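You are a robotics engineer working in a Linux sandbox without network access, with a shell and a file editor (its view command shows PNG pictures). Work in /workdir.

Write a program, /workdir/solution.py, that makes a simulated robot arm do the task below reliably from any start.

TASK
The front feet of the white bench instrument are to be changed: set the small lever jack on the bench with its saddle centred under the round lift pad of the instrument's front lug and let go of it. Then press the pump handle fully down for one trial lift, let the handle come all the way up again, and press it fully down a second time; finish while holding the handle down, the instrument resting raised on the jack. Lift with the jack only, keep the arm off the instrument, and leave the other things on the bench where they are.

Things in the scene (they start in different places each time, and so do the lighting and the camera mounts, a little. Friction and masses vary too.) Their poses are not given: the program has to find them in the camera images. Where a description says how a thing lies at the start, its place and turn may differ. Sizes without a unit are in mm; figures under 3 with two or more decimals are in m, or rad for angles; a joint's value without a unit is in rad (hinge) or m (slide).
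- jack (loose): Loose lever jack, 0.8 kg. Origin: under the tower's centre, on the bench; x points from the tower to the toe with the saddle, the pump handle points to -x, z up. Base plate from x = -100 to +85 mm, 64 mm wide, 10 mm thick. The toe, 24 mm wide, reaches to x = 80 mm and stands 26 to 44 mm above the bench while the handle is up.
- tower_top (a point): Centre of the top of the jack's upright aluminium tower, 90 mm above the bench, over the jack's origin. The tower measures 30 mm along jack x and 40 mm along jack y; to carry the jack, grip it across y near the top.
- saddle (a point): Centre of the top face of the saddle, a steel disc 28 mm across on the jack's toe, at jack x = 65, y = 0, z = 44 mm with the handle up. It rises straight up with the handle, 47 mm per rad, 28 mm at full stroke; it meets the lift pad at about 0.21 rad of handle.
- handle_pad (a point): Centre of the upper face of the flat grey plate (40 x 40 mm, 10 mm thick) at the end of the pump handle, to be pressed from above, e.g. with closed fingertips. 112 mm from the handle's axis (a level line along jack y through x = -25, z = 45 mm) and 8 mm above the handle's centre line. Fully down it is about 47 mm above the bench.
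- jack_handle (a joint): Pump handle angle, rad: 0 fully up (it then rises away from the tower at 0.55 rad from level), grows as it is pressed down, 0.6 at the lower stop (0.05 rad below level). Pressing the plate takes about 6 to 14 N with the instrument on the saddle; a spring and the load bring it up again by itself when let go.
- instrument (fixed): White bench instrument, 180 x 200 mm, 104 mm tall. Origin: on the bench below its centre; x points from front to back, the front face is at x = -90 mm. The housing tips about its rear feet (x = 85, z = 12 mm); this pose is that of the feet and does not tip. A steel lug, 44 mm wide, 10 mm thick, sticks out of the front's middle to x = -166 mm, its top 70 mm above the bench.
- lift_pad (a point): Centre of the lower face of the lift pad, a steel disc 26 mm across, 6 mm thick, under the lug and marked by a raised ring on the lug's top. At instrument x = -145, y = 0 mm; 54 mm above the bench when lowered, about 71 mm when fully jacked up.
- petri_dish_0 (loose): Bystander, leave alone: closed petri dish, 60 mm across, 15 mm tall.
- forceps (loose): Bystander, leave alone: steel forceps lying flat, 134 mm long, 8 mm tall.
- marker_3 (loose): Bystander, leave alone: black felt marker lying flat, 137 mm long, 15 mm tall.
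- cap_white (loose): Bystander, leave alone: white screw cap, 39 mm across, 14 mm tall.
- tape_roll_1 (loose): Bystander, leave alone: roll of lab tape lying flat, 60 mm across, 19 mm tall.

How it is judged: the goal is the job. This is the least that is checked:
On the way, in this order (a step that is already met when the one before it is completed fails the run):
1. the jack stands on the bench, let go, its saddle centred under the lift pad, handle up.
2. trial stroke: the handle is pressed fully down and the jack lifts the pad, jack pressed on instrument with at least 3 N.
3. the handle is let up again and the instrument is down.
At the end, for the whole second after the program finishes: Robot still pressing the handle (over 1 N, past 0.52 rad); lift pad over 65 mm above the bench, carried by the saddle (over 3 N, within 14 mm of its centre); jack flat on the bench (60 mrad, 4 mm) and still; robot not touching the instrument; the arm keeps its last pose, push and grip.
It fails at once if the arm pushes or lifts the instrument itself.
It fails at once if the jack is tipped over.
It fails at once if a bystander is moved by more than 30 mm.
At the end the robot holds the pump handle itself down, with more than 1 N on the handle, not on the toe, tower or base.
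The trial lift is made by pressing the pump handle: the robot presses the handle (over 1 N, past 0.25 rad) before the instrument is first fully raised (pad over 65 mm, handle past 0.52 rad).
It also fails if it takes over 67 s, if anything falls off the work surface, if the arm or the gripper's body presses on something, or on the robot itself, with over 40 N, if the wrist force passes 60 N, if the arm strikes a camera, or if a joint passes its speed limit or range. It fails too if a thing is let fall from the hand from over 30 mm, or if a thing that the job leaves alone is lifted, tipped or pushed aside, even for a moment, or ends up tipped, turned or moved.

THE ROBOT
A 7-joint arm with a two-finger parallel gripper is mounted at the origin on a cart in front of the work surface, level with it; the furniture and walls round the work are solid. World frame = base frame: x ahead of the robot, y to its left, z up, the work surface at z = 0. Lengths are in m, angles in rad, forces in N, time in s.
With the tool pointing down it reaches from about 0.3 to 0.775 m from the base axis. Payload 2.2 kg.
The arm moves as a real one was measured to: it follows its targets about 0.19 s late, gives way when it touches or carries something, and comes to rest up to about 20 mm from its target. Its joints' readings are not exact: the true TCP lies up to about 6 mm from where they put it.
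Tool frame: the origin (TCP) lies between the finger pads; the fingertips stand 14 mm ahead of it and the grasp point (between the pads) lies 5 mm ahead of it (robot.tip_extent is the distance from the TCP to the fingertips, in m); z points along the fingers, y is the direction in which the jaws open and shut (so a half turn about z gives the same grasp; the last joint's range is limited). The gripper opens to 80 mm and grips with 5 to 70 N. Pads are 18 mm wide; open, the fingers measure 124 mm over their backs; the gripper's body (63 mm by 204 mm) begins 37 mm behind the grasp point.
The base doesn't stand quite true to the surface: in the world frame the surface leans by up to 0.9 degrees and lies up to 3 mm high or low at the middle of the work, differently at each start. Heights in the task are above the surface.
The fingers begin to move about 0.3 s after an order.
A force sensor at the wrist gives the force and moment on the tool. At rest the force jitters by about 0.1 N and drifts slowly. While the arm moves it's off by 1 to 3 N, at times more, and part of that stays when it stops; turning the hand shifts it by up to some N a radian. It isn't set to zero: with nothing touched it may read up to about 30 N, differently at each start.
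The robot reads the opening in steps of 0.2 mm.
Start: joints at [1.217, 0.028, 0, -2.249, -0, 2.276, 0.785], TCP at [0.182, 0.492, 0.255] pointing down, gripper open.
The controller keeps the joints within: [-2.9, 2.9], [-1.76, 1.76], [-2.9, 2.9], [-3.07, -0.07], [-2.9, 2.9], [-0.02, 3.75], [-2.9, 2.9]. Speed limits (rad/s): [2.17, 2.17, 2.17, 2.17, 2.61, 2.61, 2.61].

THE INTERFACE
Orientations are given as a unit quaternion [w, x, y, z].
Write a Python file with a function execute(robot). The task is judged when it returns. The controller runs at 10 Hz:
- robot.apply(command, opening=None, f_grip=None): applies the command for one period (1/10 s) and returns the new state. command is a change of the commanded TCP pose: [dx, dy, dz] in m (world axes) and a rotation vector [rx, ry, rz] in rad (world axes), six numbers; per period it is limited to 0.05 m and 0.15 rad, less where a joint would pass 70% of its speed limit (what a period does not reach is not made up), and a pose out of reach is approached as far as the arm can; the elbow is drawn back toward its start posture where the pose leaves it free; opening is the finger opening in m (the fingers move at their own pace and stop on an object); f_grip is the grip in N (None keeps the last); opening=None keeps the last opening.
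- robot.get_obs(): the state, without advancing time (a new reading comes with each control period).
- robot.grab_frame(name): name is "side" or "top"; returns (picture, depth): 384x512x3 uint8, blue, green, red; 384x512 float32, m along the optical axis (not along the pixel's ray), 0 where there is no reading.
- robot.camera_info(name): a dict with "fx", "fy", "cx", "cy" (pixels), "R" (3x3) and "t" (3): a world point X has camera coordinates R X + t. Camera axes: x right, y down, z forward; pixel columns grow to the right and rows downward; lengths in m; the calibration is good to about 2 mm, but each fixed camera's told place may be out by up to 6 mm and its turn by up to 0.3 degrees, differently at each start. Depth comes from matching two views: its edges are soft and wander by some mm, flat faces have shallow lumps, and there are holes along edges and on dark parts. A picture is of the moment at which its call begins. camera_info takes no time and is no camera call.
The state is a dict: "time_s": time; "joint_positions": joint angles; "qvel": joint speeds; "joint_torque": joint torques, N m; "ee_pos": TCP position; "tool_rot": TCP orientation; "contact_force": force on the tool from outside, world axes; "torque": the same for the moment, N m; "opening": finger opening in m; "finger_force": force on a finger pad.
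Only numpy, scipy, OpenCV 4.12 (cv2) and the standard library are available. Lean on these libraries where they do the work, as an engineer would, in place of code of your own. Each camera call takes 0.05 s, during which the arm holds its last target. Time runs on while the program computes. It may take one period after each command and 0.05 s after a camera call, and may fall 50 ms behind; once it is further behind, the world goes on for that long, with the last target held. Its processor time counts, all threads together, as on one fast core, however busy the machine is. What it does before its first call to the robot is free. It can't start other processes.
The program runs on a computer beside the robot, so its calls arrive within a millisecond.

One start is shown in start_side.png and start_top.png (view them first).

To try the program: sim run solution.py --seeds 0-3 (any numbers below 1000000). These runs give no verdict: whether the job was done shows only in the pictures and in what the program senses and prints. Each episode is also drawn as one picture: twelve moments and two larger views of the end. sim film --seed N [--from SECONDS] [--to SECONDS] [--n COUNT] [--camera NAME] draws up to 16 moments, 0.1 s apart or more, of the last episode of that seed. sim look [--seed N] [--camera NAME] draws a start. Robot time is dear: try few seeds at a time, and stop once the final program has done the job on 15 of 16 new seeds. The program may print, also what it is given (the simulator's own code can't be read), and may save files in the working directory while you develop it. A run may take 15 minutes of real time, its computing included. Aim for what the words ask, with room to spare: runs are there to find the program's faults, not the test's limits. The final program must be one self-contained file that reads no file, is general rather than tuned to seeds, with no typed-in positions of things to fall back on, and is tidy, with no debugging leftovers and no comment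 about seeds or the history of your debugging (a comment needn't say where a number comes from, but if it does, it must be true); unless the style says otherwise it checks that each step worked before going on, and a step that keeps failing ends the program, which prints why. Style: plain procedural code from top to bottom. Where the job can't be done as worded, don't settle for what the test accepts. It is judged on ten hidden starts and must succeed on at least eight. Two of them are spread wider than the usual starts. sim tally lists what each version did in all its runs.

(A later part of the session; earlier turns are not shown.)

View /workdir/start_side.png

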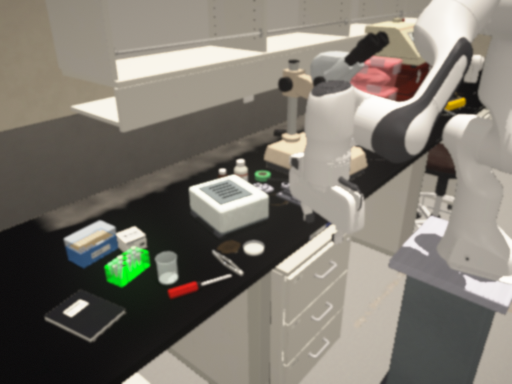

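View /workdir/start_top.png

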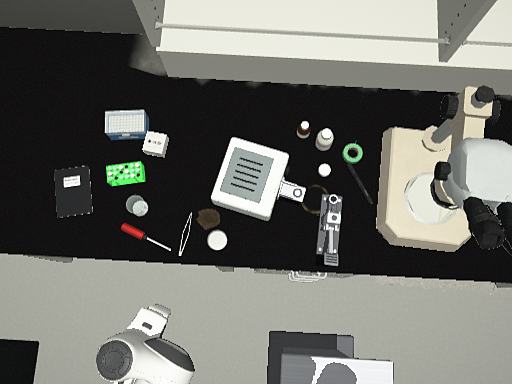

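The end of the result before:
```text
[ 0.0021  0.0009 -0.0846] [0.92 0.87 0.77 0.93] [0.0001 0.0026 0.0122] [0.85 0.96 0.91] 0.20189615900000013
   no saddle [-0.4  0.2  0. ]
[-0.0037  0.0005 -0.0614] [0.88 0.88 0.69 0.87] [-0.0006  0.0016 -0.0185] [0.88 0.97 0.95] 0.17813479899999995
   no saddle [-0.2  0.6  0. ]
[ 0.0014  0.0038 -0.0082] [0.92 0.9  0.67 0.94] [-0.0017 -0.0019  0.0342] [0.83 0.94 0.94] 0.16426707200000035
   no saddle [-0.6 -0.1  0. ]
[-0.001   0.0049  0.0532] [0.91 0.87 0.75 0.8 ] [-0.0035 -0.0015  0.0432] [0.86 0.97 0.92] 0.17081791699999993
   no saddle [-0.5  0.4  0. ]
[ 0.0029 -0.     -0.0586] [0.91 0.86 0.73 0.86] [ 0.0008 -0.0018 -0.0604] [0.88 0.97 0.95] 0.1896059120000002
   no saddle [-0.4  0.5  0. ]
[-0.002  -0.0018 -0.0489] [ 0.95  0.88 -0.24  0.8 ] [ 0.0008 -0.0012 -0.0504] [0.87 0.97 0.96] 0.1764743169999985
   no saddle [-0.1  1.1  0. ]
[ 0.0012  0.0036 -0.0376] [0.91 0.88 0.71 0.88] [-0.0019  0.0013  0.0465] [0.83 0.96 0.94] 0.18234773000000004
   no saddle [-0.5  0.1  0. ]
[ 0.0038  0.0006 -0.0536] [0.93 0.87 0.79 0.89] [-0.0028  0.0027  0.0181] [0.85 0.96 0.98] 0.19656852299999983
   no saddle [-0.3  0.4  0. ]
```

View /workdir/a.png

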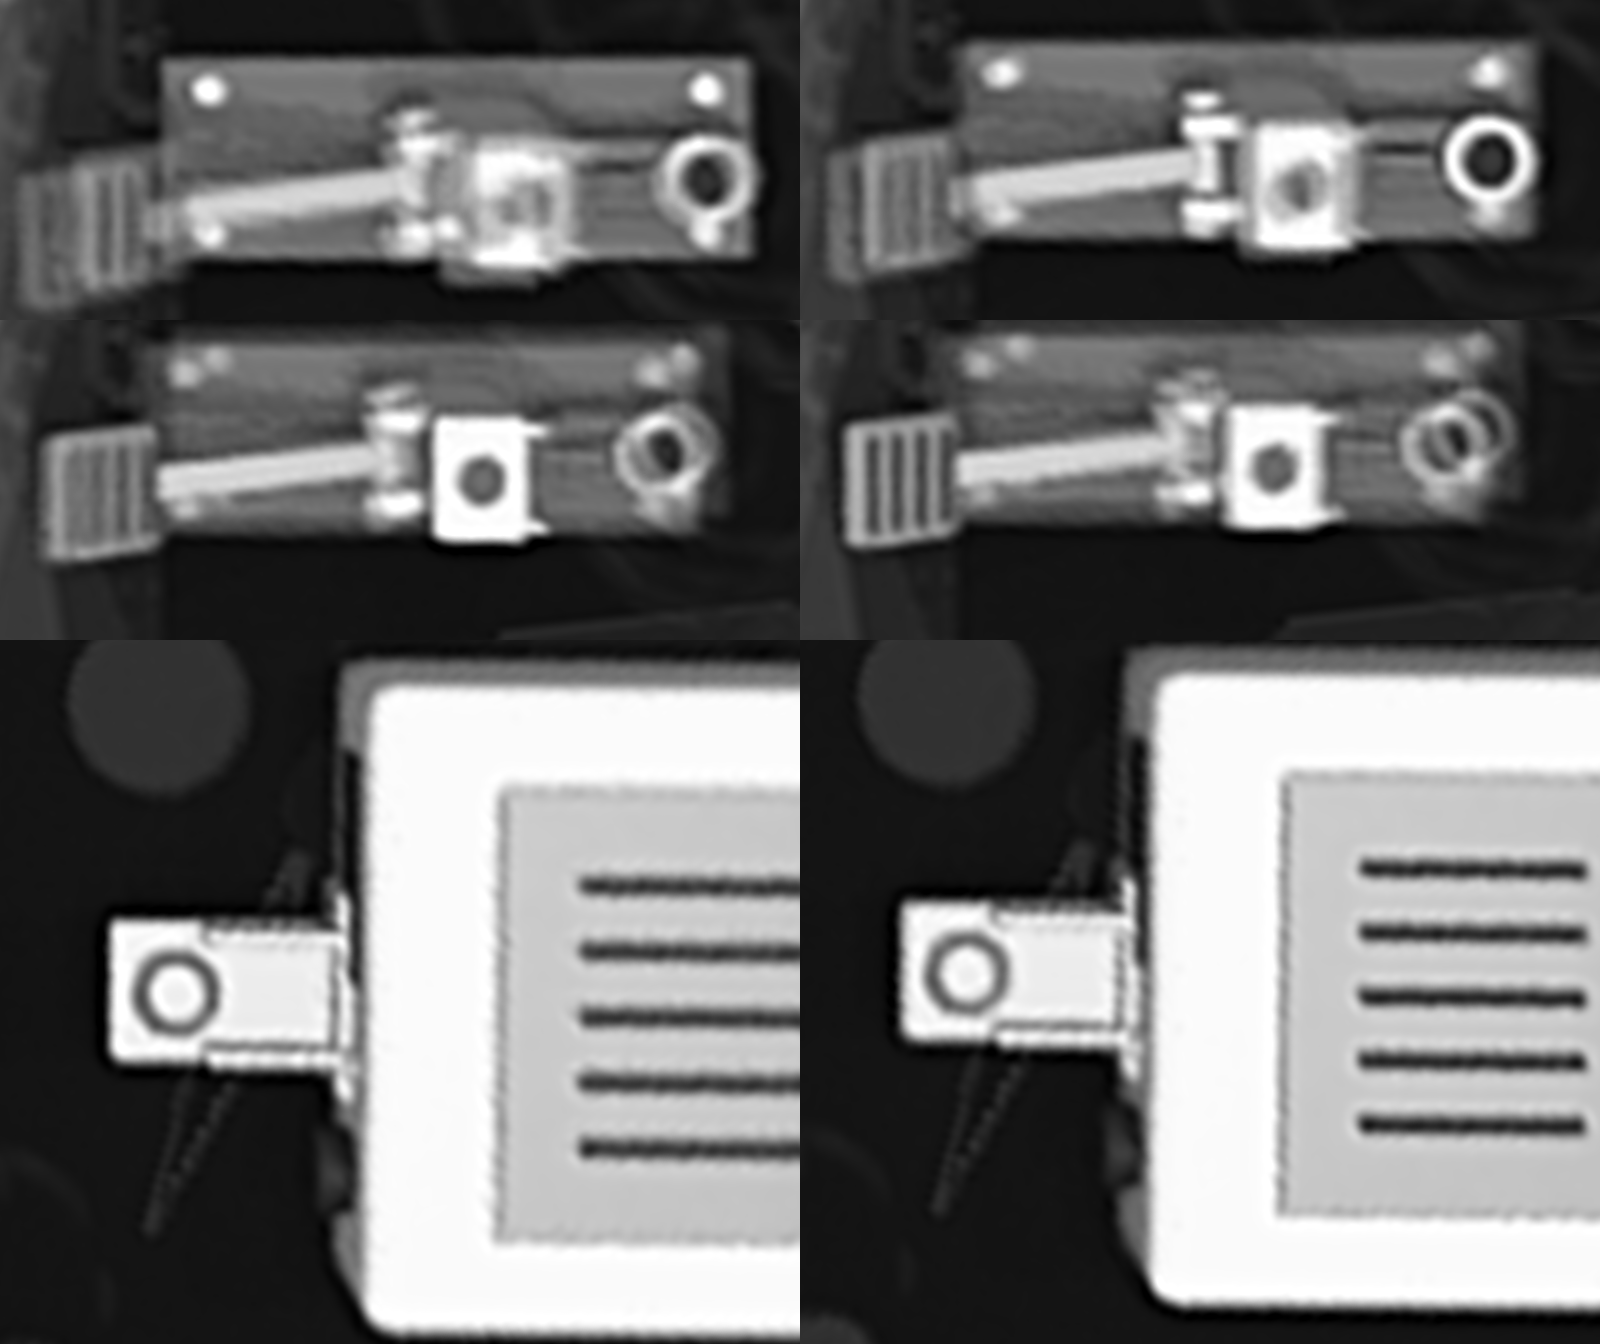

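```bash
cd /workdir; cat per.py > exp1.py; cat >> exp1.py <<'E'
import pickle,time
def execute(robot):
    log=[];pics={}
    cam=robot.camera_info('top')
    fr=[robot.grab_frame('top') for _ in range(3)]
    g,dep=merge(fr);B,o=find_bench(cloud(cam,dep))
    cam=dict(cam,R=cam['R']@B,t=cam['t']+cam['R']@o)
    h=height_map(cloud(cam,dep))
    j,_=refine(g,cam,find_shape(h,JACK_BOXES)[0],JP);i,_=refine(g,cam,find_shape(h,INST_BOXES)[0],IP,reach=.012)
    print(j,i)
    def pose(ob):
        return B.T@(ob['ee_pos']-o),Rotation.from_matrix(B.T)*Rotation.from_quat(ob['tool_rot'],scalar_first=True)
    S={};S['p'],S['r']=pose(robot.get_obs());S['b']=np.zeros(6)
    def step(dp,dr,**k):
        ob=robot.apply(np.r_[B@dp,B@dr],**k);p,r=pose(ob)
        log.append(np.r_[ob['time_s'],S['p'],p-S['p'],(r*S['r'].inv()).as_rotvec(),S['b'],ob['contact_force'],ob['torque'],ob['opening'],ob['finger_force']]);return ob
    def move(p,yaw,T,**k):
        p=np.array(p);r=Rotation.from_euler('xz',[np.pi,yaw]);dp=p-S['p'];dr=(r*S['r'].inv()).as_rotvec()
        u=np.linspace(0,1,int(T*10)+1)
        for ds in np.diff(u*u*(3-2*u)):
            S['p']=S['p']+dp*ds;S['r']=Rotation.from_rotvec(dr*ds)*S['r'];step(dp*ds,dr*ds,**k)
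        for _ in range(4):step(np.zeros(3),np.zeros(3))
    def settle(n=12):
        for _ in range(n):
            p,r=pose(robot.get_obs());e=.35*np.r_[S['p']-p,(S['r']*r.inv()).as_rotvec()];S['b']=S['b']+e;step(e[:3],e[3:])
    def wait(n,**k):
        for _ in range(n):step(np.zeros(3),np.zeros(3),**k)
    def snap(n): pics[n]=(robot.grab_frame('top'),robot.grab_frame('side'),pose(robot.get_obs()),robot.get_obs())
    move([j[0],j[1],.2],j[2],2.5);settle();snap('hover')
    move([j[0],j[1],.125],j[2],1);settle();snap('hover2')
    move([j[0],j[1],.08],j[2],1);settle();snap('down')
    wait(12,opening=0,f_grip=60);snap('grip')
    move([j[0],j[1],.12],j[2],1);settle();snap('lift')
    pre=place(i,[-.145-.065-.06,0,.12])
    move(pre,i[2],2);settle();snap('pre')
    move(pre-[0,0,.028],i[2],1);settle();snap('prelow')
    move(pre-[0,0,.048],i[2],3);snap('touch')
    wait(10,opening=.08);move(pre+[0,0,.08],i[2],1);snap('up')
    pickle.dump(dict(log=np.array(log),pics=pics,cam=cam,j=j,i=i,B=B,o=o,fr=fr),open('data/e1_%d.pkl'%time.time_ns(),'wb'))
E
sim run exp1.py --seeds 0-1; cat > v5.py <<'E'
import pickle,glob,numpy as np,cv2
np.set_printoptions(linewidth=250,suppress=True,precision=1)
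rows=[]
for f in sorted(glob.glob('data/e1_*')):
    d=pickle.load(open(f,'rb'))
    L=[cv2.resize(v[0][0][130:330,220:420],None,fx=2,fy=2,interpolation=cv2.INTER_CUBIC) for v in d['pics'].values()];L.append(0*L[0])
    rows+=[np.hstack(L[:5]),np.hstack(L[5:])]
cv2.imwrite('a.png',np.vstack(rows))
for r in d['log'][::2]: print('%.1f'%r[0],r[1:4]*1e3,r[4:7]*1e3,r[7:10]*1e3,(r[10:16]*1e3).round(),r[16:19]-d['log'][0,16:19],(r[19:22]-d['log'][0,19:22])*100,'%.1f %.0f'%(r[22]*1e3,r[23]))
E
python3 v5.py
```

View /workdir/a.png

```text
seed 0: ran (28.12 s, 0.68 s of it while the program computed)
  peaks (forces smoothed over 0.04 s; joint_speed as a share of its limit): {'wrist_N': 8.78, 'joint_speed': 0.21}
  printed:
    [0.56807661 0.03891916 0.64855587] [0.68611901 0.32062433 0.95465181]
seed 1: ran (28.23 s, 0.78 s of it while the program computed)
  peaks (forces smoothed over 0.04 s; joint_speed as a share of its limit): {'wrist_N': 9.42, 'joint_speed': 0.27}
  printed:
    [0.52100153 0.07893362 0.26274025] [0.63053691 0.4444678  1.40452237]
seed 0 drawn, picture: /workdir/pics/film_10_0.png
seed 1 drawn, picture: /workdir/pics/film_10_1.png
2 run
0.9 [184.1 492.4 249.6] [-1.8  2.1  0.2] [-0.1  0.   2.7] [0. 0. 0. 0. 0. 0.] [0. 0. 0.] [0. 0. 0.] 80.5 0
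1.1 [197.6 476.4 247.8] [-14.4  17.3   1.5] [-1.5  0.6 20.3] [0. 0. 0. 0. 0. 0.] [-0.8  0.5  0.3] [4.8 6.4 0.6] 80.5 0
1.3 [222.4 447.1 244.6] [-25.5  34.6  -0.9] [-15.    5.7  26.7] [0. 0. 0. 0. 0. 0.] [-1.3  0.8 -0.3] [ 9.6  5.4 -0.3] 80.5 0
1.5 [256.1 407.4 240.3] [-29.8  46.2  -2. ] [-23.6  11.6  33.4] [0. 0. 0. 0. 0. 0.] [-0.9  1.   0.2] [9.5 2.4 0.5] 80.5 0
1.7 [296.3 359.9 235.1] [-32.4  52.5  -0.4] [-23.  15.  40.] [0. 0. 0. 0. 0. 0.] [ 0.2  1.1 -0.3] [ 7.2 -0.2 -0.3] 80.5 0
1.9 [340.6 307.5 229.4] [-34.8  54.6   1.4] [-20.6  16.   45.2] [0. 0. 0. 0. 0. 0.] [1.  0.6 0. ] [3.7 0.3 0.6] 80.5 0
2.1 [386.8 253.1 223.4] [-36.8  53.9   2.7] [-16.2  17.   47.7] [0. 0. 0. 0. 0. 0.] [-0.7  0.3  0.3] [ 0.2 -0.4  0.4] 80.5 0
2.3 [432.3 199.3 217.5] [-39.7  50.2   6.1] [-7.1 15.7 48. ] [0. 0. 0. 0. 0. 0.] [0.5 0.9 0.6] [-2.1 -1.9  0.9] 80.5 0
2.5 [474.9 149.  212. ] [-44.9  42.2   8.2] [-3.3  7.8 49.3] [0. 0. 0. 0. 0. 0.] [-1.  -0.7 -0. ] [-10.2   3.6   0.7] 80.5 0
2.7 [512.1 105.1 207.2] [-45.2  36.3   9.3] [ 0.1  5.6 44. ] [0. 0. 0. 0. 0. 0.] [ 0.7  0.3 -1.2] [-10.1   4.9   1.6] 80.5 0
2.9 [541.6  70.2 203.4] [-38.7  29.8   8.5] [ 1.8  0.6 33.7] [0. 0. 0. 0. 0. 0.] [ 1.4 -0.6 -0.1] [-11.3   3.2   1.5] 80.5 0
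3.1 [561.1  47.2 200.9] [-27.7  19.1   5.3] [-2.3 -7.2 19.2] [0. 0. 0. 0. 0. 0.] [ 0.7 -0.2 -0.2] [-11.5   4.2   1.9] 80.5 0
3.3 [568.1  38.9 200. ] [-13.6   4.2   1.4] [ -9.5 -14.4   0.8] [0. 0. 0. 0. 0. 0.] [ 1.2 -1.4 -0.2] [-12.8   5.8   2.2] 80.5 0
3.5 [568.1  38.9 200. ] [-4.4 -2.3 -1.8] [-12.6 -16.4  -8.6] [0. 0. 0. 0. 0. 0.] [ 0.7 -0.3 -0.4] [-9.1  7.7  2.7] 80.5 0
3.7 [568.1  38.9 200. ] [-3.   0.  -2.5] [ -7.6 -16.3  -5.6] [0. 0. 0. 0. 0. 0.] [-0.2 -0.1  0. ] [-4.8 10.9  2.9] 80.5 0
3.9 [568.1  38.9 200. ] [-2.4  1.1 -2.5] [ -2.1 -15.1  -5.2] [ 2. -0.  2.  4. 11.  4.] [ 0.  -0.1 -0.2] [-7.4 10.4  2.7] 80.5 0
4.1 [568.1  38.9 200. ] [-1.4  1.  -0.2] [ 4.2 -6.3 -7.1] [ 4. -1.  3.  5. 21.  8.] [ 0.2 -0.4  0. ] [-9.3  8.4  1.5] 80.5 0
4.3 [568.1  38.9 200. ] [0.1 0.8 2. ] [ 9.5  0.4 -8.4] [ 4. -2.  3.  1. 24. 13.] [ 0.1 -0.2 -0.1] [-10.    7.9   2. ] 80.5 0
4.5 [568.1  38.9 200. ] [1.1 0.4 1.5] [ 7.4  2.9 -3. ] [ 4. -2.  1. -6. 23. 18.] [0.3 0.2 0. ] [-10.2   6.4   1.9] 80.5 0
4.7 [568.1  38.9 200. ] [ 0.8 -0.1 -0.2] [2.  6.1 5.8] [  3.  -2.   1. -10.  20.  19.] [ 0.4 -0.  -0.1] [-8.8  5.4  1.6] 80.5 0
4.9 [568.1  38.9 200. ] [ 0.6 -0.4 -0.9] [-0.8  7.5 12.1] [  3.  -2.   1. -11.  15.  13.] [ 0.2 -0.2  0.1] [-8.6  5.2  2.4] 80.5 0
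5.2 [568.1  38.9 192.2] [ 0.5 -0.8  6.4] [-0.6  8.5 14.8] [  3.  -2.   1. -11.  15.  13.] [ 0.3 -0.1  0.1] [-9.1  4.8  0.9] 80.5 0
5.4 [568.1  38.9 173.6] [-0.7 -0.6 20.1] [ 0.4 17.3 15.3] [  3.  -2.   1. -11.  15.  13.] [ 0.1 -0.1  0.4] [-7.8  3.8  1.9] 80.5 0
5.6 [568.1  38.9 151.4] [-0.4 -0.9 26.1] [-2.7 24.9 15.5] [  3.  -2.   1. -11.  15.  13.] [-0.1  0.2  0.6] [-7.5  1.8  1.1] 80.5 0
5.8 [568.1  38.9 132.8] [ 0.9 -1.3 21.3] [-8.  26.9 16.5] [  3.  -2.   1. -11.  15.  13.] [ 0.5 -0.6  0.2] [-6.3  1.8  1.6] 80.5 0
6.0 [568.1  38.9 125. ] [ 1.1 -1.6  8.8] [-11.3  29.5  17.4] [  3.  -2.   1. -11.  15.  13.] [0.3 0.2 0.1] [-5.4  1.2  1.5] 80.5 0
6.2 [568.1  38.9 125. ] [ 0.7 -1.6 -0.1] [-10.5  31.8  17.2] [  3.  -2.   1. -11.  15.  13.] [ 0.1 -0.4 -0.4] [-6.5  1.3  1.2] 80.5 0
6.4 [568.1  38.9 125. ] [ 0.8 -1.5 -0.5] [-7.4 31.4 16.4] [  3.  -2.   1. -11.  15.  13.] [ 0.1 -0.2 -0.2] [-6.6  1.3  1.5] 80.5 0
6.6 [568.1  38.9 125. ] [ 1.9 -1.2 -0.2] [-4.3 26.  15.9] [ 2. -1.  1. -6. -6.  2.] [-0.2 -0.1  0.2] [-6.7  3.3  1.9] 80.5 0
6.8 [568.1  38.9 125. ] [ 4.6 -0.8 -0.1] [-1.7  6.9 13.7] [  0.  -1.   1.  -4. -21.  -9.] [ 0.6 -0.1  0.3] [-7.2  3.9  2.5] 80.5 0
7.0 [568.1  38.9 125. ] [ 3.8 -0.1 -2.7] [ 0.1 -4.2  4.4] [ -3.  -0.   2.  -3. -24. -17.] [ 0.3 -0.2  0. ] [-8.5  8.2  2.1] 80.5 0
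7.2 [568.1  38.9 125. ] [ 1.6  0.7 -4.6] [ 1.5 -4.2 -3.2] [ -5.  -0.   4.  -3. -20. -19.] [ 0.2  0.1 -0. ] [-6.5  9.   2. ] 80.5 0
7.4 [568.1  38.9 125. ] [ 0.5  0.7 -2.9] [ 1.6 -5.3 -4.9] [ -6.  -1.   7.  -4. -18. -16.] [ 0.1 -0.  -0.1] [-7.8  8.   2.1] 80.5 0
7.6 [568.1  38.9 125. ] [0.3 0.2 0.5] [ 1.2 -9.7 -2.6] [ -6.  -1.   9.  -6. -13. -13.] [ 0.2  0.  -0.3] [-8.2  7.7  2.6] 80.5 0
7.9 [568.1  38.9 120.3] [-0.  -0.3  6.6] [  1.1 -11.2  -0.1] [ -6.  -1.   9.  -6. -13. -13.] [0.4 0.2 0.3] [-8.3  8.2  2.9] 80.5 0
8.1 [568.1  38.9 109.2] [-2.5 -0.2 15.7] [ 1.7 -5.8  0. ] [ -6.  -1.   9.  -6. -13. -13.] [ 0.2 -0.   0.3] [-8.1  6.9  2.6] 80.5 0
8.3 [568.1  38.9  95.8] [-6.  -0.3 23.5] [ 2.4 -0.2 -0.2] [ -6.  -1.   9.  -6. -13. -13.] [ 0.2 -0.9  0.7] [-8.   8.2  2.4] 80.5 0
8.5 [568.1  38.9  84.7] [-7.3 -0.5 22.3] [ 1.8  0.  -0.2] [ -6.  -1.   9.  -6. -13. -13.] [ 0.   0.3 -0. ] [-8.4  7.   3.1] 80.5 0
8.7 [568.1  38.9  80. ] [-8.3 -0.7 14.1] [ 0.8  1.5 -0.1] [ -6.  -1.   9.  -6. -13. -13.] [ 0.7 -0.1  0.1] [-7.6  7.1  2.2] 80.5 0
8.9 [568.1  38.9  80. ] [-9.1 -0.8  8.3] [ 0.1  3.  -0. ] [ -6.  -1.   9.  -6. -13. -13.] [ 0.1 -0.2  0.2] [-7.8  6.3  1.4] 80.5 0
9.1 [568.1  38.9  80. ] [-9.  -0.8  8.1] [ 0.2  2.7 -0.1] [ -6.  -1.   9.  -6. -13. -13.] [0.2 0.  0.4] [-8.6  6.6  2.7] 80.5 0
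9.3 [568.1  38.9  80. ] [-8.8 -0.7  8.1] [ 0.3  1.7 -0.1] [ -0.  -1.   3.  -6. -15. -13.] [ 0.2 -0.   0.3] [-7.5  7.1  2. ] 80.5 0
9.5 [568.1  38.9  80. ] [-6.9 -0.4  5.6] [ 0.2 -0.9  0.1] [  6.  -0.  -2.  -6. -16. -13.] [ 0.2 -0.1  0.1] [-8.1  8.7  1.8] 80.5 0
9.7 [568.1  38.9  80. ] [-2.  -0.   0.3] [-0.4 -0.9  0.2] [ 10.   0.  -5.  -6. -15. -13.] [ 0.  -0.2 -0.3] [-7.8  7.9  1.3] 80.5 0
9.9 [568.1  38.9  80. ] [ 2.5  0.2 -4. ] [-0.7 -0.8  0.1] [ 11.   0.  -5.  -6. -14. -13.] [ 0.6 -0.1 -0.1] [-7.6  6.2  2.3] 80.5 0
10.1 [568.1  38.9  80. ] [ 4.4  0.1 -4.6] [-0.5 -2.  -0.1] [  8.  -0.  -2.  -5. -14. -13.] [ 0.3  0.1 -0. ] [-6.8  5.8  1.6] 80.5 0
10.3 [568.1  38.9  80. ] [ 4.5  0.1 -4.5] [-0.2 -2.3 -0.2] [  5.  -0.   1.  -5. -12. -13.] [ 0.1 -0.   0.3] [-7.8  8.9  2.7] 80.5 0
10.6 [568.1  38.9  80. ] [ 4.5  0.2 -4.5] [-0.  -2.2 -0.1] [  5.  -0.   1.  -5. -12. -13.] [ 0.1 -0.1  0.3] [-7.4  8.3  2. ] 80.5 0
10.8 [568.1  38.9  80. ] [ 4.5  0.2 -4.5] [-0.  -2.1 -0.1] [  5.  -0.   1.  -5. -12. -13.] [ 0.2 -0.3  0.2] [-7.8  7.9  2.2] 74.4 0
11.0 [568.1  38.9  80. ] [ 4.5  0.2 -4.5] [-0.  -2.1 -0.1] [  5.  -0.   1.  -5. -12. -13.] [0.1 0.  0.3] [-7.9  7.7  2.1] 54.8 0
11.2 [568.1  38.9  80. ] [ 4.5  1.  -4.5] [ 0.1 -2.1  0.6] [  5.  -0.   1.  -5. -12. -13.] [ 0.4  0.1 -0.7] [-11.    0.9   3.8] 39.6 60
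11.4 [568.1  38.9  80. ] [ 4.5  0.9 -4.5] [ 0.  -2.1  0.7] [  5.  -0.   1.  -5. -12. -13.] [ 0.2  0.2 -0.4] [-7.6  6.3  2.7] 39.6 60
11.6 [568.1  38.9  80. ] [ 4.4  0.9 -4.5] [ 0.  -2.1  0.6] [  5.  -0.   1.  -5. -12. -13.] [-0.2  0.2  0.1] [-7.6  9.5  2.1] 39.6 60
11.9 [568.1  38.9  84.2] [ 4.4  0.9 -8.7] [ 0.  -2.1  0.7] [  5.  -0.   1.  -5. -12. -13.] [-0.2  0.1 -0.1] [-6.6  6.1  3. ] 39.6 60
12.1 [568.1  38.9  94.1] [  4.5   0.9 -18.5] [-0.1 -2.2  0.7] [  5.  -0.   1.  -5. -12. -13.] [ 1.   0.1 -4.6] [ -7.6 -11.9   2. ] 39.6 60
12.3 [568.1  38.9 105.9] [  4.8   0.8 -29.7] [ 0.  -3.3  0.4] [  5.  -0.   1.  -5. -12. -13.] [ 0.1  0.2 -8.4] [-2.2  0.7  2.2] 39.6 60
12.5 [568.1  38.9 115.8] [  6.6   0.6 -33.2] [ 0.7 -9.1  0.3] [  5.  -0.   1.  -5. -12. -13.] [ 0.2  0.4 -8.4] [-5.2  1.6  2.2] 39.6 60
12.7 [568.1  38.9 120. ] [  7.8   0.8 -26.2] [  1.6 -10.6   0.2] [  5.  -0.   1.  -5. -12. -13.] [ 0.2  0.  -7.4] [-4.9  3.2  3.1] 39.6 60
12.9 [568.1  38.9 120. ] [  8.6   1.  -19.8] [  2.2 -12.2   0.2] [  5.  -0.   1.  -5. -12. -13.] [ 0.3 -0.2 -7.6] [-4.7  3.5  2.4] 39.6 60
13.1 [568.1  38.9 120. ] [  8.5   0.9 -19.5] [  2.2 -11.6   0.2] [  5.  -0.   1.  -5. -12. -13.] [ 0.3 -0.2 -7.9] [-5.5  3.6  2.4] 39.6 60
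13.3 [568.1  38.9 120. ] [  7.9   0.8 -19.1] [ 1.8 -8.4  0.3] [ -1.  -1.  15.  -6.  -4. -13.] [ 0.4 -0.4 -8.7] [-5.8  1.3  2. ] 39.6 60
13.5 [568.1  38.9 120. ] [  5.4   0.6 -10.3] [1.1 1.1 0.3] [ -6.  -1.  27.  -7.   0. -13.] [ 0.2  0.2 -8.4] [-4.4 -2.1  2. ] 39.6 60
13.7 [568.1  38.9 120. ] [1.7 0.3 4.2] [1.3 2.7 0.1] [ -9.  -2.  32.  -8.  -1. -13.] [-0.3 -0.  -7.6] [-5.1 -2.6  1.4] 39.6 60
13.9 [568.1  38.9 120. ] [-2.8 -0.1 11.3] [ 1.   0.6 -0.1] [ -9.  -2.  27.  -9.  -3. -13.] [ 0.2 -0.3 -6.9] [-5.7 -0.8  1.9] 39.6 60
14.1 [568.1  38.9 120. ] [-7.4 -0.6  8.6] [-0.5  9.  -0.1] [ -7.  -2.  20. -10.  -4. -13.] [ 0.1  0.1 -8. ] [-3.6 -2.1  1.6] 39.6 60
14.3 [568.1  38.9 120. ] [-9.7 -0.8  5.7] [-1.5 15.3 -0.2] [ -1.  -1.  14.  -9. -12. -13.] [ 0.5  0.1 -7.8] [-4.2 -8.   1.7] 39.6 60
14.6 [567.   40.6 120. ] [-9.8 -2.6  0.3] [-2.4 20.6 -8.3] [ -1.  -1.  14.  -9. -12. -13.] [ 0.2 -0.4 -8.3] [-5.6 -9.3  1. ] 39.6 60
14.8 [564.1  45.3 120. ] [-7.  -5.4 -0.1] [ -3.2  20.7 -25.8] [ -1.  -1.  14.  -9. -12. -13.] [ 0.1 -0.2 -7.8] [-6.4 -8.7  1.4] 39.6 60
15.0 [559.9  52.2 120. ] [-3.2 -7.1 -0.1] [ -4.1  20.7 -46.1] [ -1.  -1.  14.  -9. -12. -13.] [ 0.  -0.5 -8. ] [-5.8 -9.6  0.8] 39.6 60
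15.2 [554.7  60.5 120. ] [ 1.  -8.  -0.6] [ -5.   20.6 -67.1] [ -1.  -1.  14.  -9. -12. -13.] [ 0.4  0.1 -7.5] [ -4.2 -11.4   0.6] 39.6 60
15.4 [549.1  69.6 120. ] [ 3.5 -8.9 -2.9] [ -3.8  21.6 -75.9] [ -1.  -1.  14.  -9. -12. -13.] [ 0.7 -0.1 -7.6] [ -3.1 -10.7   1.4] 39.6 60
15.6 [543.5  78.7 120. ] [ 5.  -9.5 -5.8] [ -2.7  23.3 -77.5] [ -1.  -1.  14.  -9. -12. -13.] [ 1.1  0.1 -8. ] [ -3.9 -12.1   1.1] 39.6 60
15.8 [538.3  87.  120. ] [ 5.4 -8.5 -7.2] [ -2.1  24.3 -74.5] [ -1.  -1.  14.  -9. -12. -13.] [ 0.3  0.1 -8.1] [ -1.3 -11.5   1.1] 39.6 60
16.0 [534.   93.9 120. ] [ 4.5 -6.8 -6.8] [ -1.6  24.4 -67.8] [ -1.  -1.  14.  -9. -12. -13.] [ 0.4 -0.4 -7.8] [ -1.  -11.    0.1] 39.6 60
16.2 [531.2  98.6 120. ] [ 2.9 -4.8 -6.2] [ -1.4  24.4 -57.7] [ -1.  -1.  14.  -9. -12. -13.] [ 0.4  0.  -8.1] [  0.  -10.4  -0.1] 39.6 60
16.4 [530.1 100.3 120. ] [ 0.9 -2.2 -6. ] [ -1.3  24.5 -44.1] [ -1.  -1.  14.  -9. -12. -13.] [-0.2 -0.1 -7.9] [  0.5 -10.7  -0.6] 39.6 60
16.6 [530.1 100.3 120. ] [-0.5 -0.6 -5.9] [ -1.4  24.5 -35.2] [ -1.  -1.  14.  -9. -12. -13.] [ 0.2  0.2 -8. ] [  0.2 -10.6  -0.3] 39.6 60
16.8 [530.1 100.3 120. ] [-0.6 -0.5 -5.9] [ -1.4  24.4 -33.3] [ -1.  -1.  14.  -9. -12. -13.] [ 0.3 -0.  -7.9] [ -1.2 -11.8  -0.1] 39.6 60
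17.0 [530.1 100.3 120. ] [-0.2 -0.2 -5.5] [ -0.6  20.9 -27.6] [ -1.  -1.  18.  -8. -29.  10.] [ 0.  -0.1 -7.9] [-1.2 -8.3 -0.7] 39.6 60
17.2 [530.1 100.3 120. ] [ 0.8  0.4 -2.7] [ 1.9  6.9 -9.2] [ -1.  -1.  22.  -8. -41.  26.] [ 0.3 -0.2 -8.1] [-1.6 -6.1  0.6] 39.6 60
17.4 [530.1 100.3 120. ] [0.5 0.8 1.2] [ 3.2 -3.3  4.6] [ -1.  -1.  23. -10. -44.  30.] [ 0.  -0.  -8.1] [-2.7 -2.2  0.9] 39.6 60
17.6 [530.1 100.3 120. ] [-0.8  1.   3.1] [ 2.6 -5.4  8.6] [ -1.  -2.  22. -12. -41.  25.] [ 0.1  0.1 -8.1] [-1.8  1.2  1.1] 39.6 60
17.8 [530.1 100.3 120. ] [-1.8  0.3  2.5] [ 1.1 -3.8  8.4] [ -1.  -2.  19. -13. -37.  19.] [ 0.3 -0.  -8. ] [-0.6  1.   0.4] 39.6 60
18.0 [530.1 100.3 120. ] [-2.  -0.9  2.1] [-0.6 -3.2  6.9] [  1.  -2.  18. -14. -35.  14.] [ 0.3  0.1 -7.8] [-0.6 -1.8  0.9] 39.6 60
18.3 [530.1 100.3 117.1] [-1.9 -1.5  5. ] [-1.7 -3.3  6.2] [  1.  -2.  18. -14. -35.  14.] [ 0.2  0.  -7.8] [-0. -2.  1.] 39.6 60
18.5 [530.1 100.3 110.1] [-2.8 -1.6 11.1] [-2.6 -2.1  6.5] [  1.  -2.  18. -14. -35.  14.] [ 0.1 -0.  -7.4] [-0.8 -0.8  0.6] 39.6 60
18.7 [530.1 100.3 101.9] [-4.  -1.8 14.7] [-2.8 -2.9  6.7] [  1.  -2.  18. -14. -35.  14.] [-0.1  0.2 -7.6] [ 0.6 -0.4  0.7] 39.6 60
18.9 [530.1 100.3  94.9] [-4.6 -2.  13. ] [-2.7 -2.6  6.7] [  1.  -2.  18. -14. -35.  14.] [ 0.4 -0.  -7.9] [ 0.2 -1.8  0.6] 39.6 60
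19.1 [530.1 100.3  92. ] [-5.2 -2.1  7.9] [-2.8 -1.7  6.6] [  1.  -2.  18. -14. -35.  14.] [-0.  -0.3 -7.9] [ 0.4 -1.2  0.3] 39.6 60
19.3 [530.1 100.3  92. ] [-5.6 -2.2  4.4] [-3.3 -0.8  6.7] [  1.  -2.  18. -14. -35.  14.] [ 0.1  0.2 -8.3] [ 1.1 -1.4  0.9] 39.6 60
19.5 [530.1 100.3  92. ] [-5.6 -2.2  4.3] [-3.7 -1.3  6.9] [  1.  -2.  18. -14. -35.  14.] [ 0.3 -0.1 -7.9] [ 1.3 -0.2  0.8] 39.6 60
19.7 [530.1 100.3  92. ] [-5.5 -2.2  4.3] [-4.  -1.7  7.1] [  5.  -1.  15. -11. -34.   9.] [ 0.1  0.1 -7.7] [ 1.5 -1.2  0.6] 39.6 60
19.9 [530.1 100.3  92. ] [-5.4 -1.9  2.9] [-3.8 -2.4  7.7] [  9.   1.  12.  -8. -33.   4.] [-0.  -0.  -7.6] [1.1 0.6 0.5] 39.6 60
20.1 [530.1 100.3  92. ] [-3.5 -1.2  0.1] [-3.7 -1.2  8. ] [ 12.   2.  10.  -6. -31.  -2.] [-0.1 -0.  -7.8] [2.3 0.5 1.3] 39.6 60
20.3 [530.1 100.3  92. ] [ 0.5 -0.5 -1.9] [-3.1 -2.6  7.9] [ 14.   3.  11.  -3. -30.  -8.] [ 0.4  0.1 -8.1] [ 0.4 -2.6  0.3] 39.6 60
20.5 [530.1 100.3  92. ] [ 3.2  0.  -2.4] [-2.3 -4.7  7.4] [ 13.   3.  12.  -1. -28. -13.] [ 0.4 -0.1 -7.9] [ 0.5 -3.5  1.1] 39.6 60
20.7 [530.1 100.3  92. ] [ 3.7  0.2 -2.2] [-0.4 -5.2  4.1] [ 11.   3.  14.  -0. -24. -18.] [-0.1  0.2 -8.1] [-0.3  0.7 -0.1] 39.6 60
21.0 [530.1 100.3  91.7] [ 3.6  0.4 -1.9] [ 1.2 -4.9  1.4] [ 11.   3.  14.  -0. -24. -18.] [ 0.1  0.2 -7.9] [-1.3 -0.8  0.7] 39.6 60
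21.2 [530.1 100.3  91. ] [ 3.6  0.5 -1.2] [ 1.4 -4.8  1.2] [ 11.   3.  14.  -0. -24. -18.] [ 0.4 -0.1 -8.1] [-0.6 -0.   0.1] 39.6 60
21.4 [530.1 100.3  89.9] [ 3.6  0.6 -0.1] [ 1.5 -4.8  1. ] [ 11.   3.  14.  -0. -24. -18.] [ 0.3  0.2 -7.9] [-1.6  0.3  0.7] 39.6 60
21.6 [530.1 100.3  88.5] [3.6 0.6 1.3] [ 1.5 -4.8  0.9] [ 11.   3.  14.  -0. -24. -18.] [ 0.1  0.1 -7.8] [-0.8 -0.8  1.1] 39.6 60
21.8 [530.1 100.3  86.8] [3.4 0.5 2.5] [ 1.3 -3.8  0.7] [ 11.   3.  14.  -0. -24. -18.] [ 0.5  0.1 -7.8] [ 0.1 -1.1  0.1] 39.6 60
22.0 [530.1 100.3  85. ] [2.7 0.4 2.8] [ 0.8 -1.   0.6] [ 11.   3.  14.  -0. -24. -18.] [ 0.2  0.2 -7.8] [-0.7 -0.7  0.4] 39.6 60
22.2 [530.1 100.3  83. ] [1.8 0.3 2.9] [0.2 2.3 0.4] [ 11.   3.  14.  -0. -24. -18.] [ 0.1  0.2 -7.9] [ 0.3 -2.8  1.5] 39.6 60
22.4 [530.1 100.3  81. ] [1.1 0.1 3.2] [-0.3  5.2  0.3] [ 11.   3.  14.  -0. -24. -18.] [ 0.4  0.3 -7.7] [ 0.4 -3.2  0. ] 39.6 60
22.6 [530.1 100.3  79. ] [0.9 0.1 3.3] [-0.3  5.6  0.2] [ 11.   3.  14.  -0. -24. -18.] [ 0.1 -0.1 -7.8] [-0.  -4.1  0.2] 39.6 60
22.8 [530.1 100.3  77.2] [0.7 0.1 3.2] [-0.2  5.6  0.1] [ 11.   3.  14.  -0. -24. -18.] [ 0.3  0.7 -8.2] [-0.2 -4.8  0.3] 39.6 60
23.0 [530.1 100.3  75.5] [0.4 0.1 3. ] [-0.1  5.6 -0. ] [ 11.   3.  14.  -0. -24. -18.] [ 0.1  0.2 -7.7] [-0.4 -3.3 -0.7] 39.6 60
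23.2 [530.1 100.3  74.1] [0.3 0.1 2.7] [-0.1  5.6 -0.1] [ 11.   3.  14.  -0. -24. -18.] [-0.2  0.4 -7.8] [ 0.  -5.   0.2] 39.6 60
23.4 [530.1 100.3  73. ] [0.2 0.1 2.7] [ 0.1  5.2 -0.2] [ 11.   3.  14.  -0. -24. -18.] [ 0.5  0.2 -7.4] [ 1.4 -6.3 -0.1] 39.6 60
23.6 [530.1 100.3  72.3] [0.4 0.1 3.4] [ 0.2  4.4 -0.3] [ 11.   3.  14.  -0. -24. -18.] [-0.  -0.1 -6.9] [-1.1 -0.5 -0.1] 39.6 60
23.8 [530.1 100.3  72. ] [0.4 0.1 3.6] [ 0.3  4.1 -0.3] [ 11.   3.  14.  -0. -24. -18.] [-0.   0.2 -6.3] [-2.8  2.3 -0.5] 39.6 60
24.0 [530.1 100.3  72. ] [0.4 0.1 3.6] [ 0.3  4.  -0.3] [ 11.   3.  14.  -0. -24. -18.] [-0.3  0.2 -6.4] [-2.9  3.4 -0.2] 39.6 60
24.2 [530.1 100.3  72. ] [0.4 0.2 3.6] [ 0.2  3.9 -0.4] [ 11.   3.  14.  -0. -24. -18.] [-0.2  0.2 -6.1] [-2.6  3.3  0.3] 39.6 60
24.5 [530.1 100.3  72. ] [0.5 0.2 3.6] [ 0.2  3.9 -0.4] [ 11.   3.  14.  -0. -24. -18.] [-0.2  0.  -6.5] [-3.1  1.  -0.4] 39.6 60
24.7 [530.1 100.3  72. ] [2.4 0.6 4.8] [ 1.1 -1.1 -0.3] [ 11.   3.  14.  -0. -24. -18.] [-1.   0.2  0.1] [-5.9  6.3  1.1] 46.0 0
24.9 [530.1 100.3  72. ] [7.9 1.5 8.5] [  3.  -11.7  -0.5] [ 11.   3.  14.  -0. -24. -18.] [0.1 0.2 0.2] [-6.   4.   1.5] 65.3 0
25.1 [530.1 100.3  72. ] [8.2 1.5 8.7] [  3.1 -12.4  -0.5] [ 11.   3.  14.  -0. -24. -18.] [ 0.1 -0.1  0.1] [-5.1  6.9  0.8] 79.5 0
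25.3 [530.1 100.3  72. ] [8.2 1.5 8.7] [  3.1 -12.4  -0.5] [ 11.   3.  14.  -0. -24. -18.] [0.  0.2 0.1] [-7.   6.9  0.7] 80.0 0
25.5 [530.1 100.3  85.3] [ 8.4  1.6 -4.4] [  3.2 -13.   -0.5] [ 11.   3.  14.  -0. -24. -18.] [ 0.2 -0.1 -0.4] [-6.8  7.7  1.2] 80.0 0
25.7 [530.1 100.3 117.1] [ 12.6   2.2 -26.6] [  5.6 -28.8  -0.5] [ 11.   3.  14.  -0. -24. -18.] [-0.5  0.1 -0.3] [-5.6  7.   1.9] 80.0 0
25.9 [530.1 100.3 154.9] [ 15.7   2.5 -35.4] [  4.9 -34.7  -0.3] [ 11.   3.  14.  -0. -24. -18.] [ 0.1 -0.1 -0.4] [-6.8 10.5  2. ] 80.0 0
26.1 [530.1 100.3 186.7] [ 16.7   2.5 -25.9] [  3.2 -36.6  -0.5] [ 11.   3.  14.  -0. -24. -18.] [ 0.9 -0.4  0.8] [-5.1  9.6  1.6] 80.0 0
26.3 [530.1 100.3 200. ] [15.2  2.2 -4.7] [  2.4 -40.4  -0.8] [ 11.   3.  14.  -0. -24. -18.] [-0.  -0.2  1. ] [-6.7 11.9  1.4] 80.0 0
26.5 [530.1 100.3 200. ] [13.9  2.   9.9] [  2.5 -44.2  -0.9] [ 11.   3.  14.  -0. -24. -18.] [-0.   0.4  0.8] [-6.9 13.6  2.3] 80.0 0
26.7 [530.1 100.3 200. ] [13.7  1.9 10.3] [  2.2 -43.4  -1. ] [ 11.   3.  14.  -0. -24. -18.] [0.3 0.1 0.3] [-6.5 12.3  1.7] 80.0 0
```

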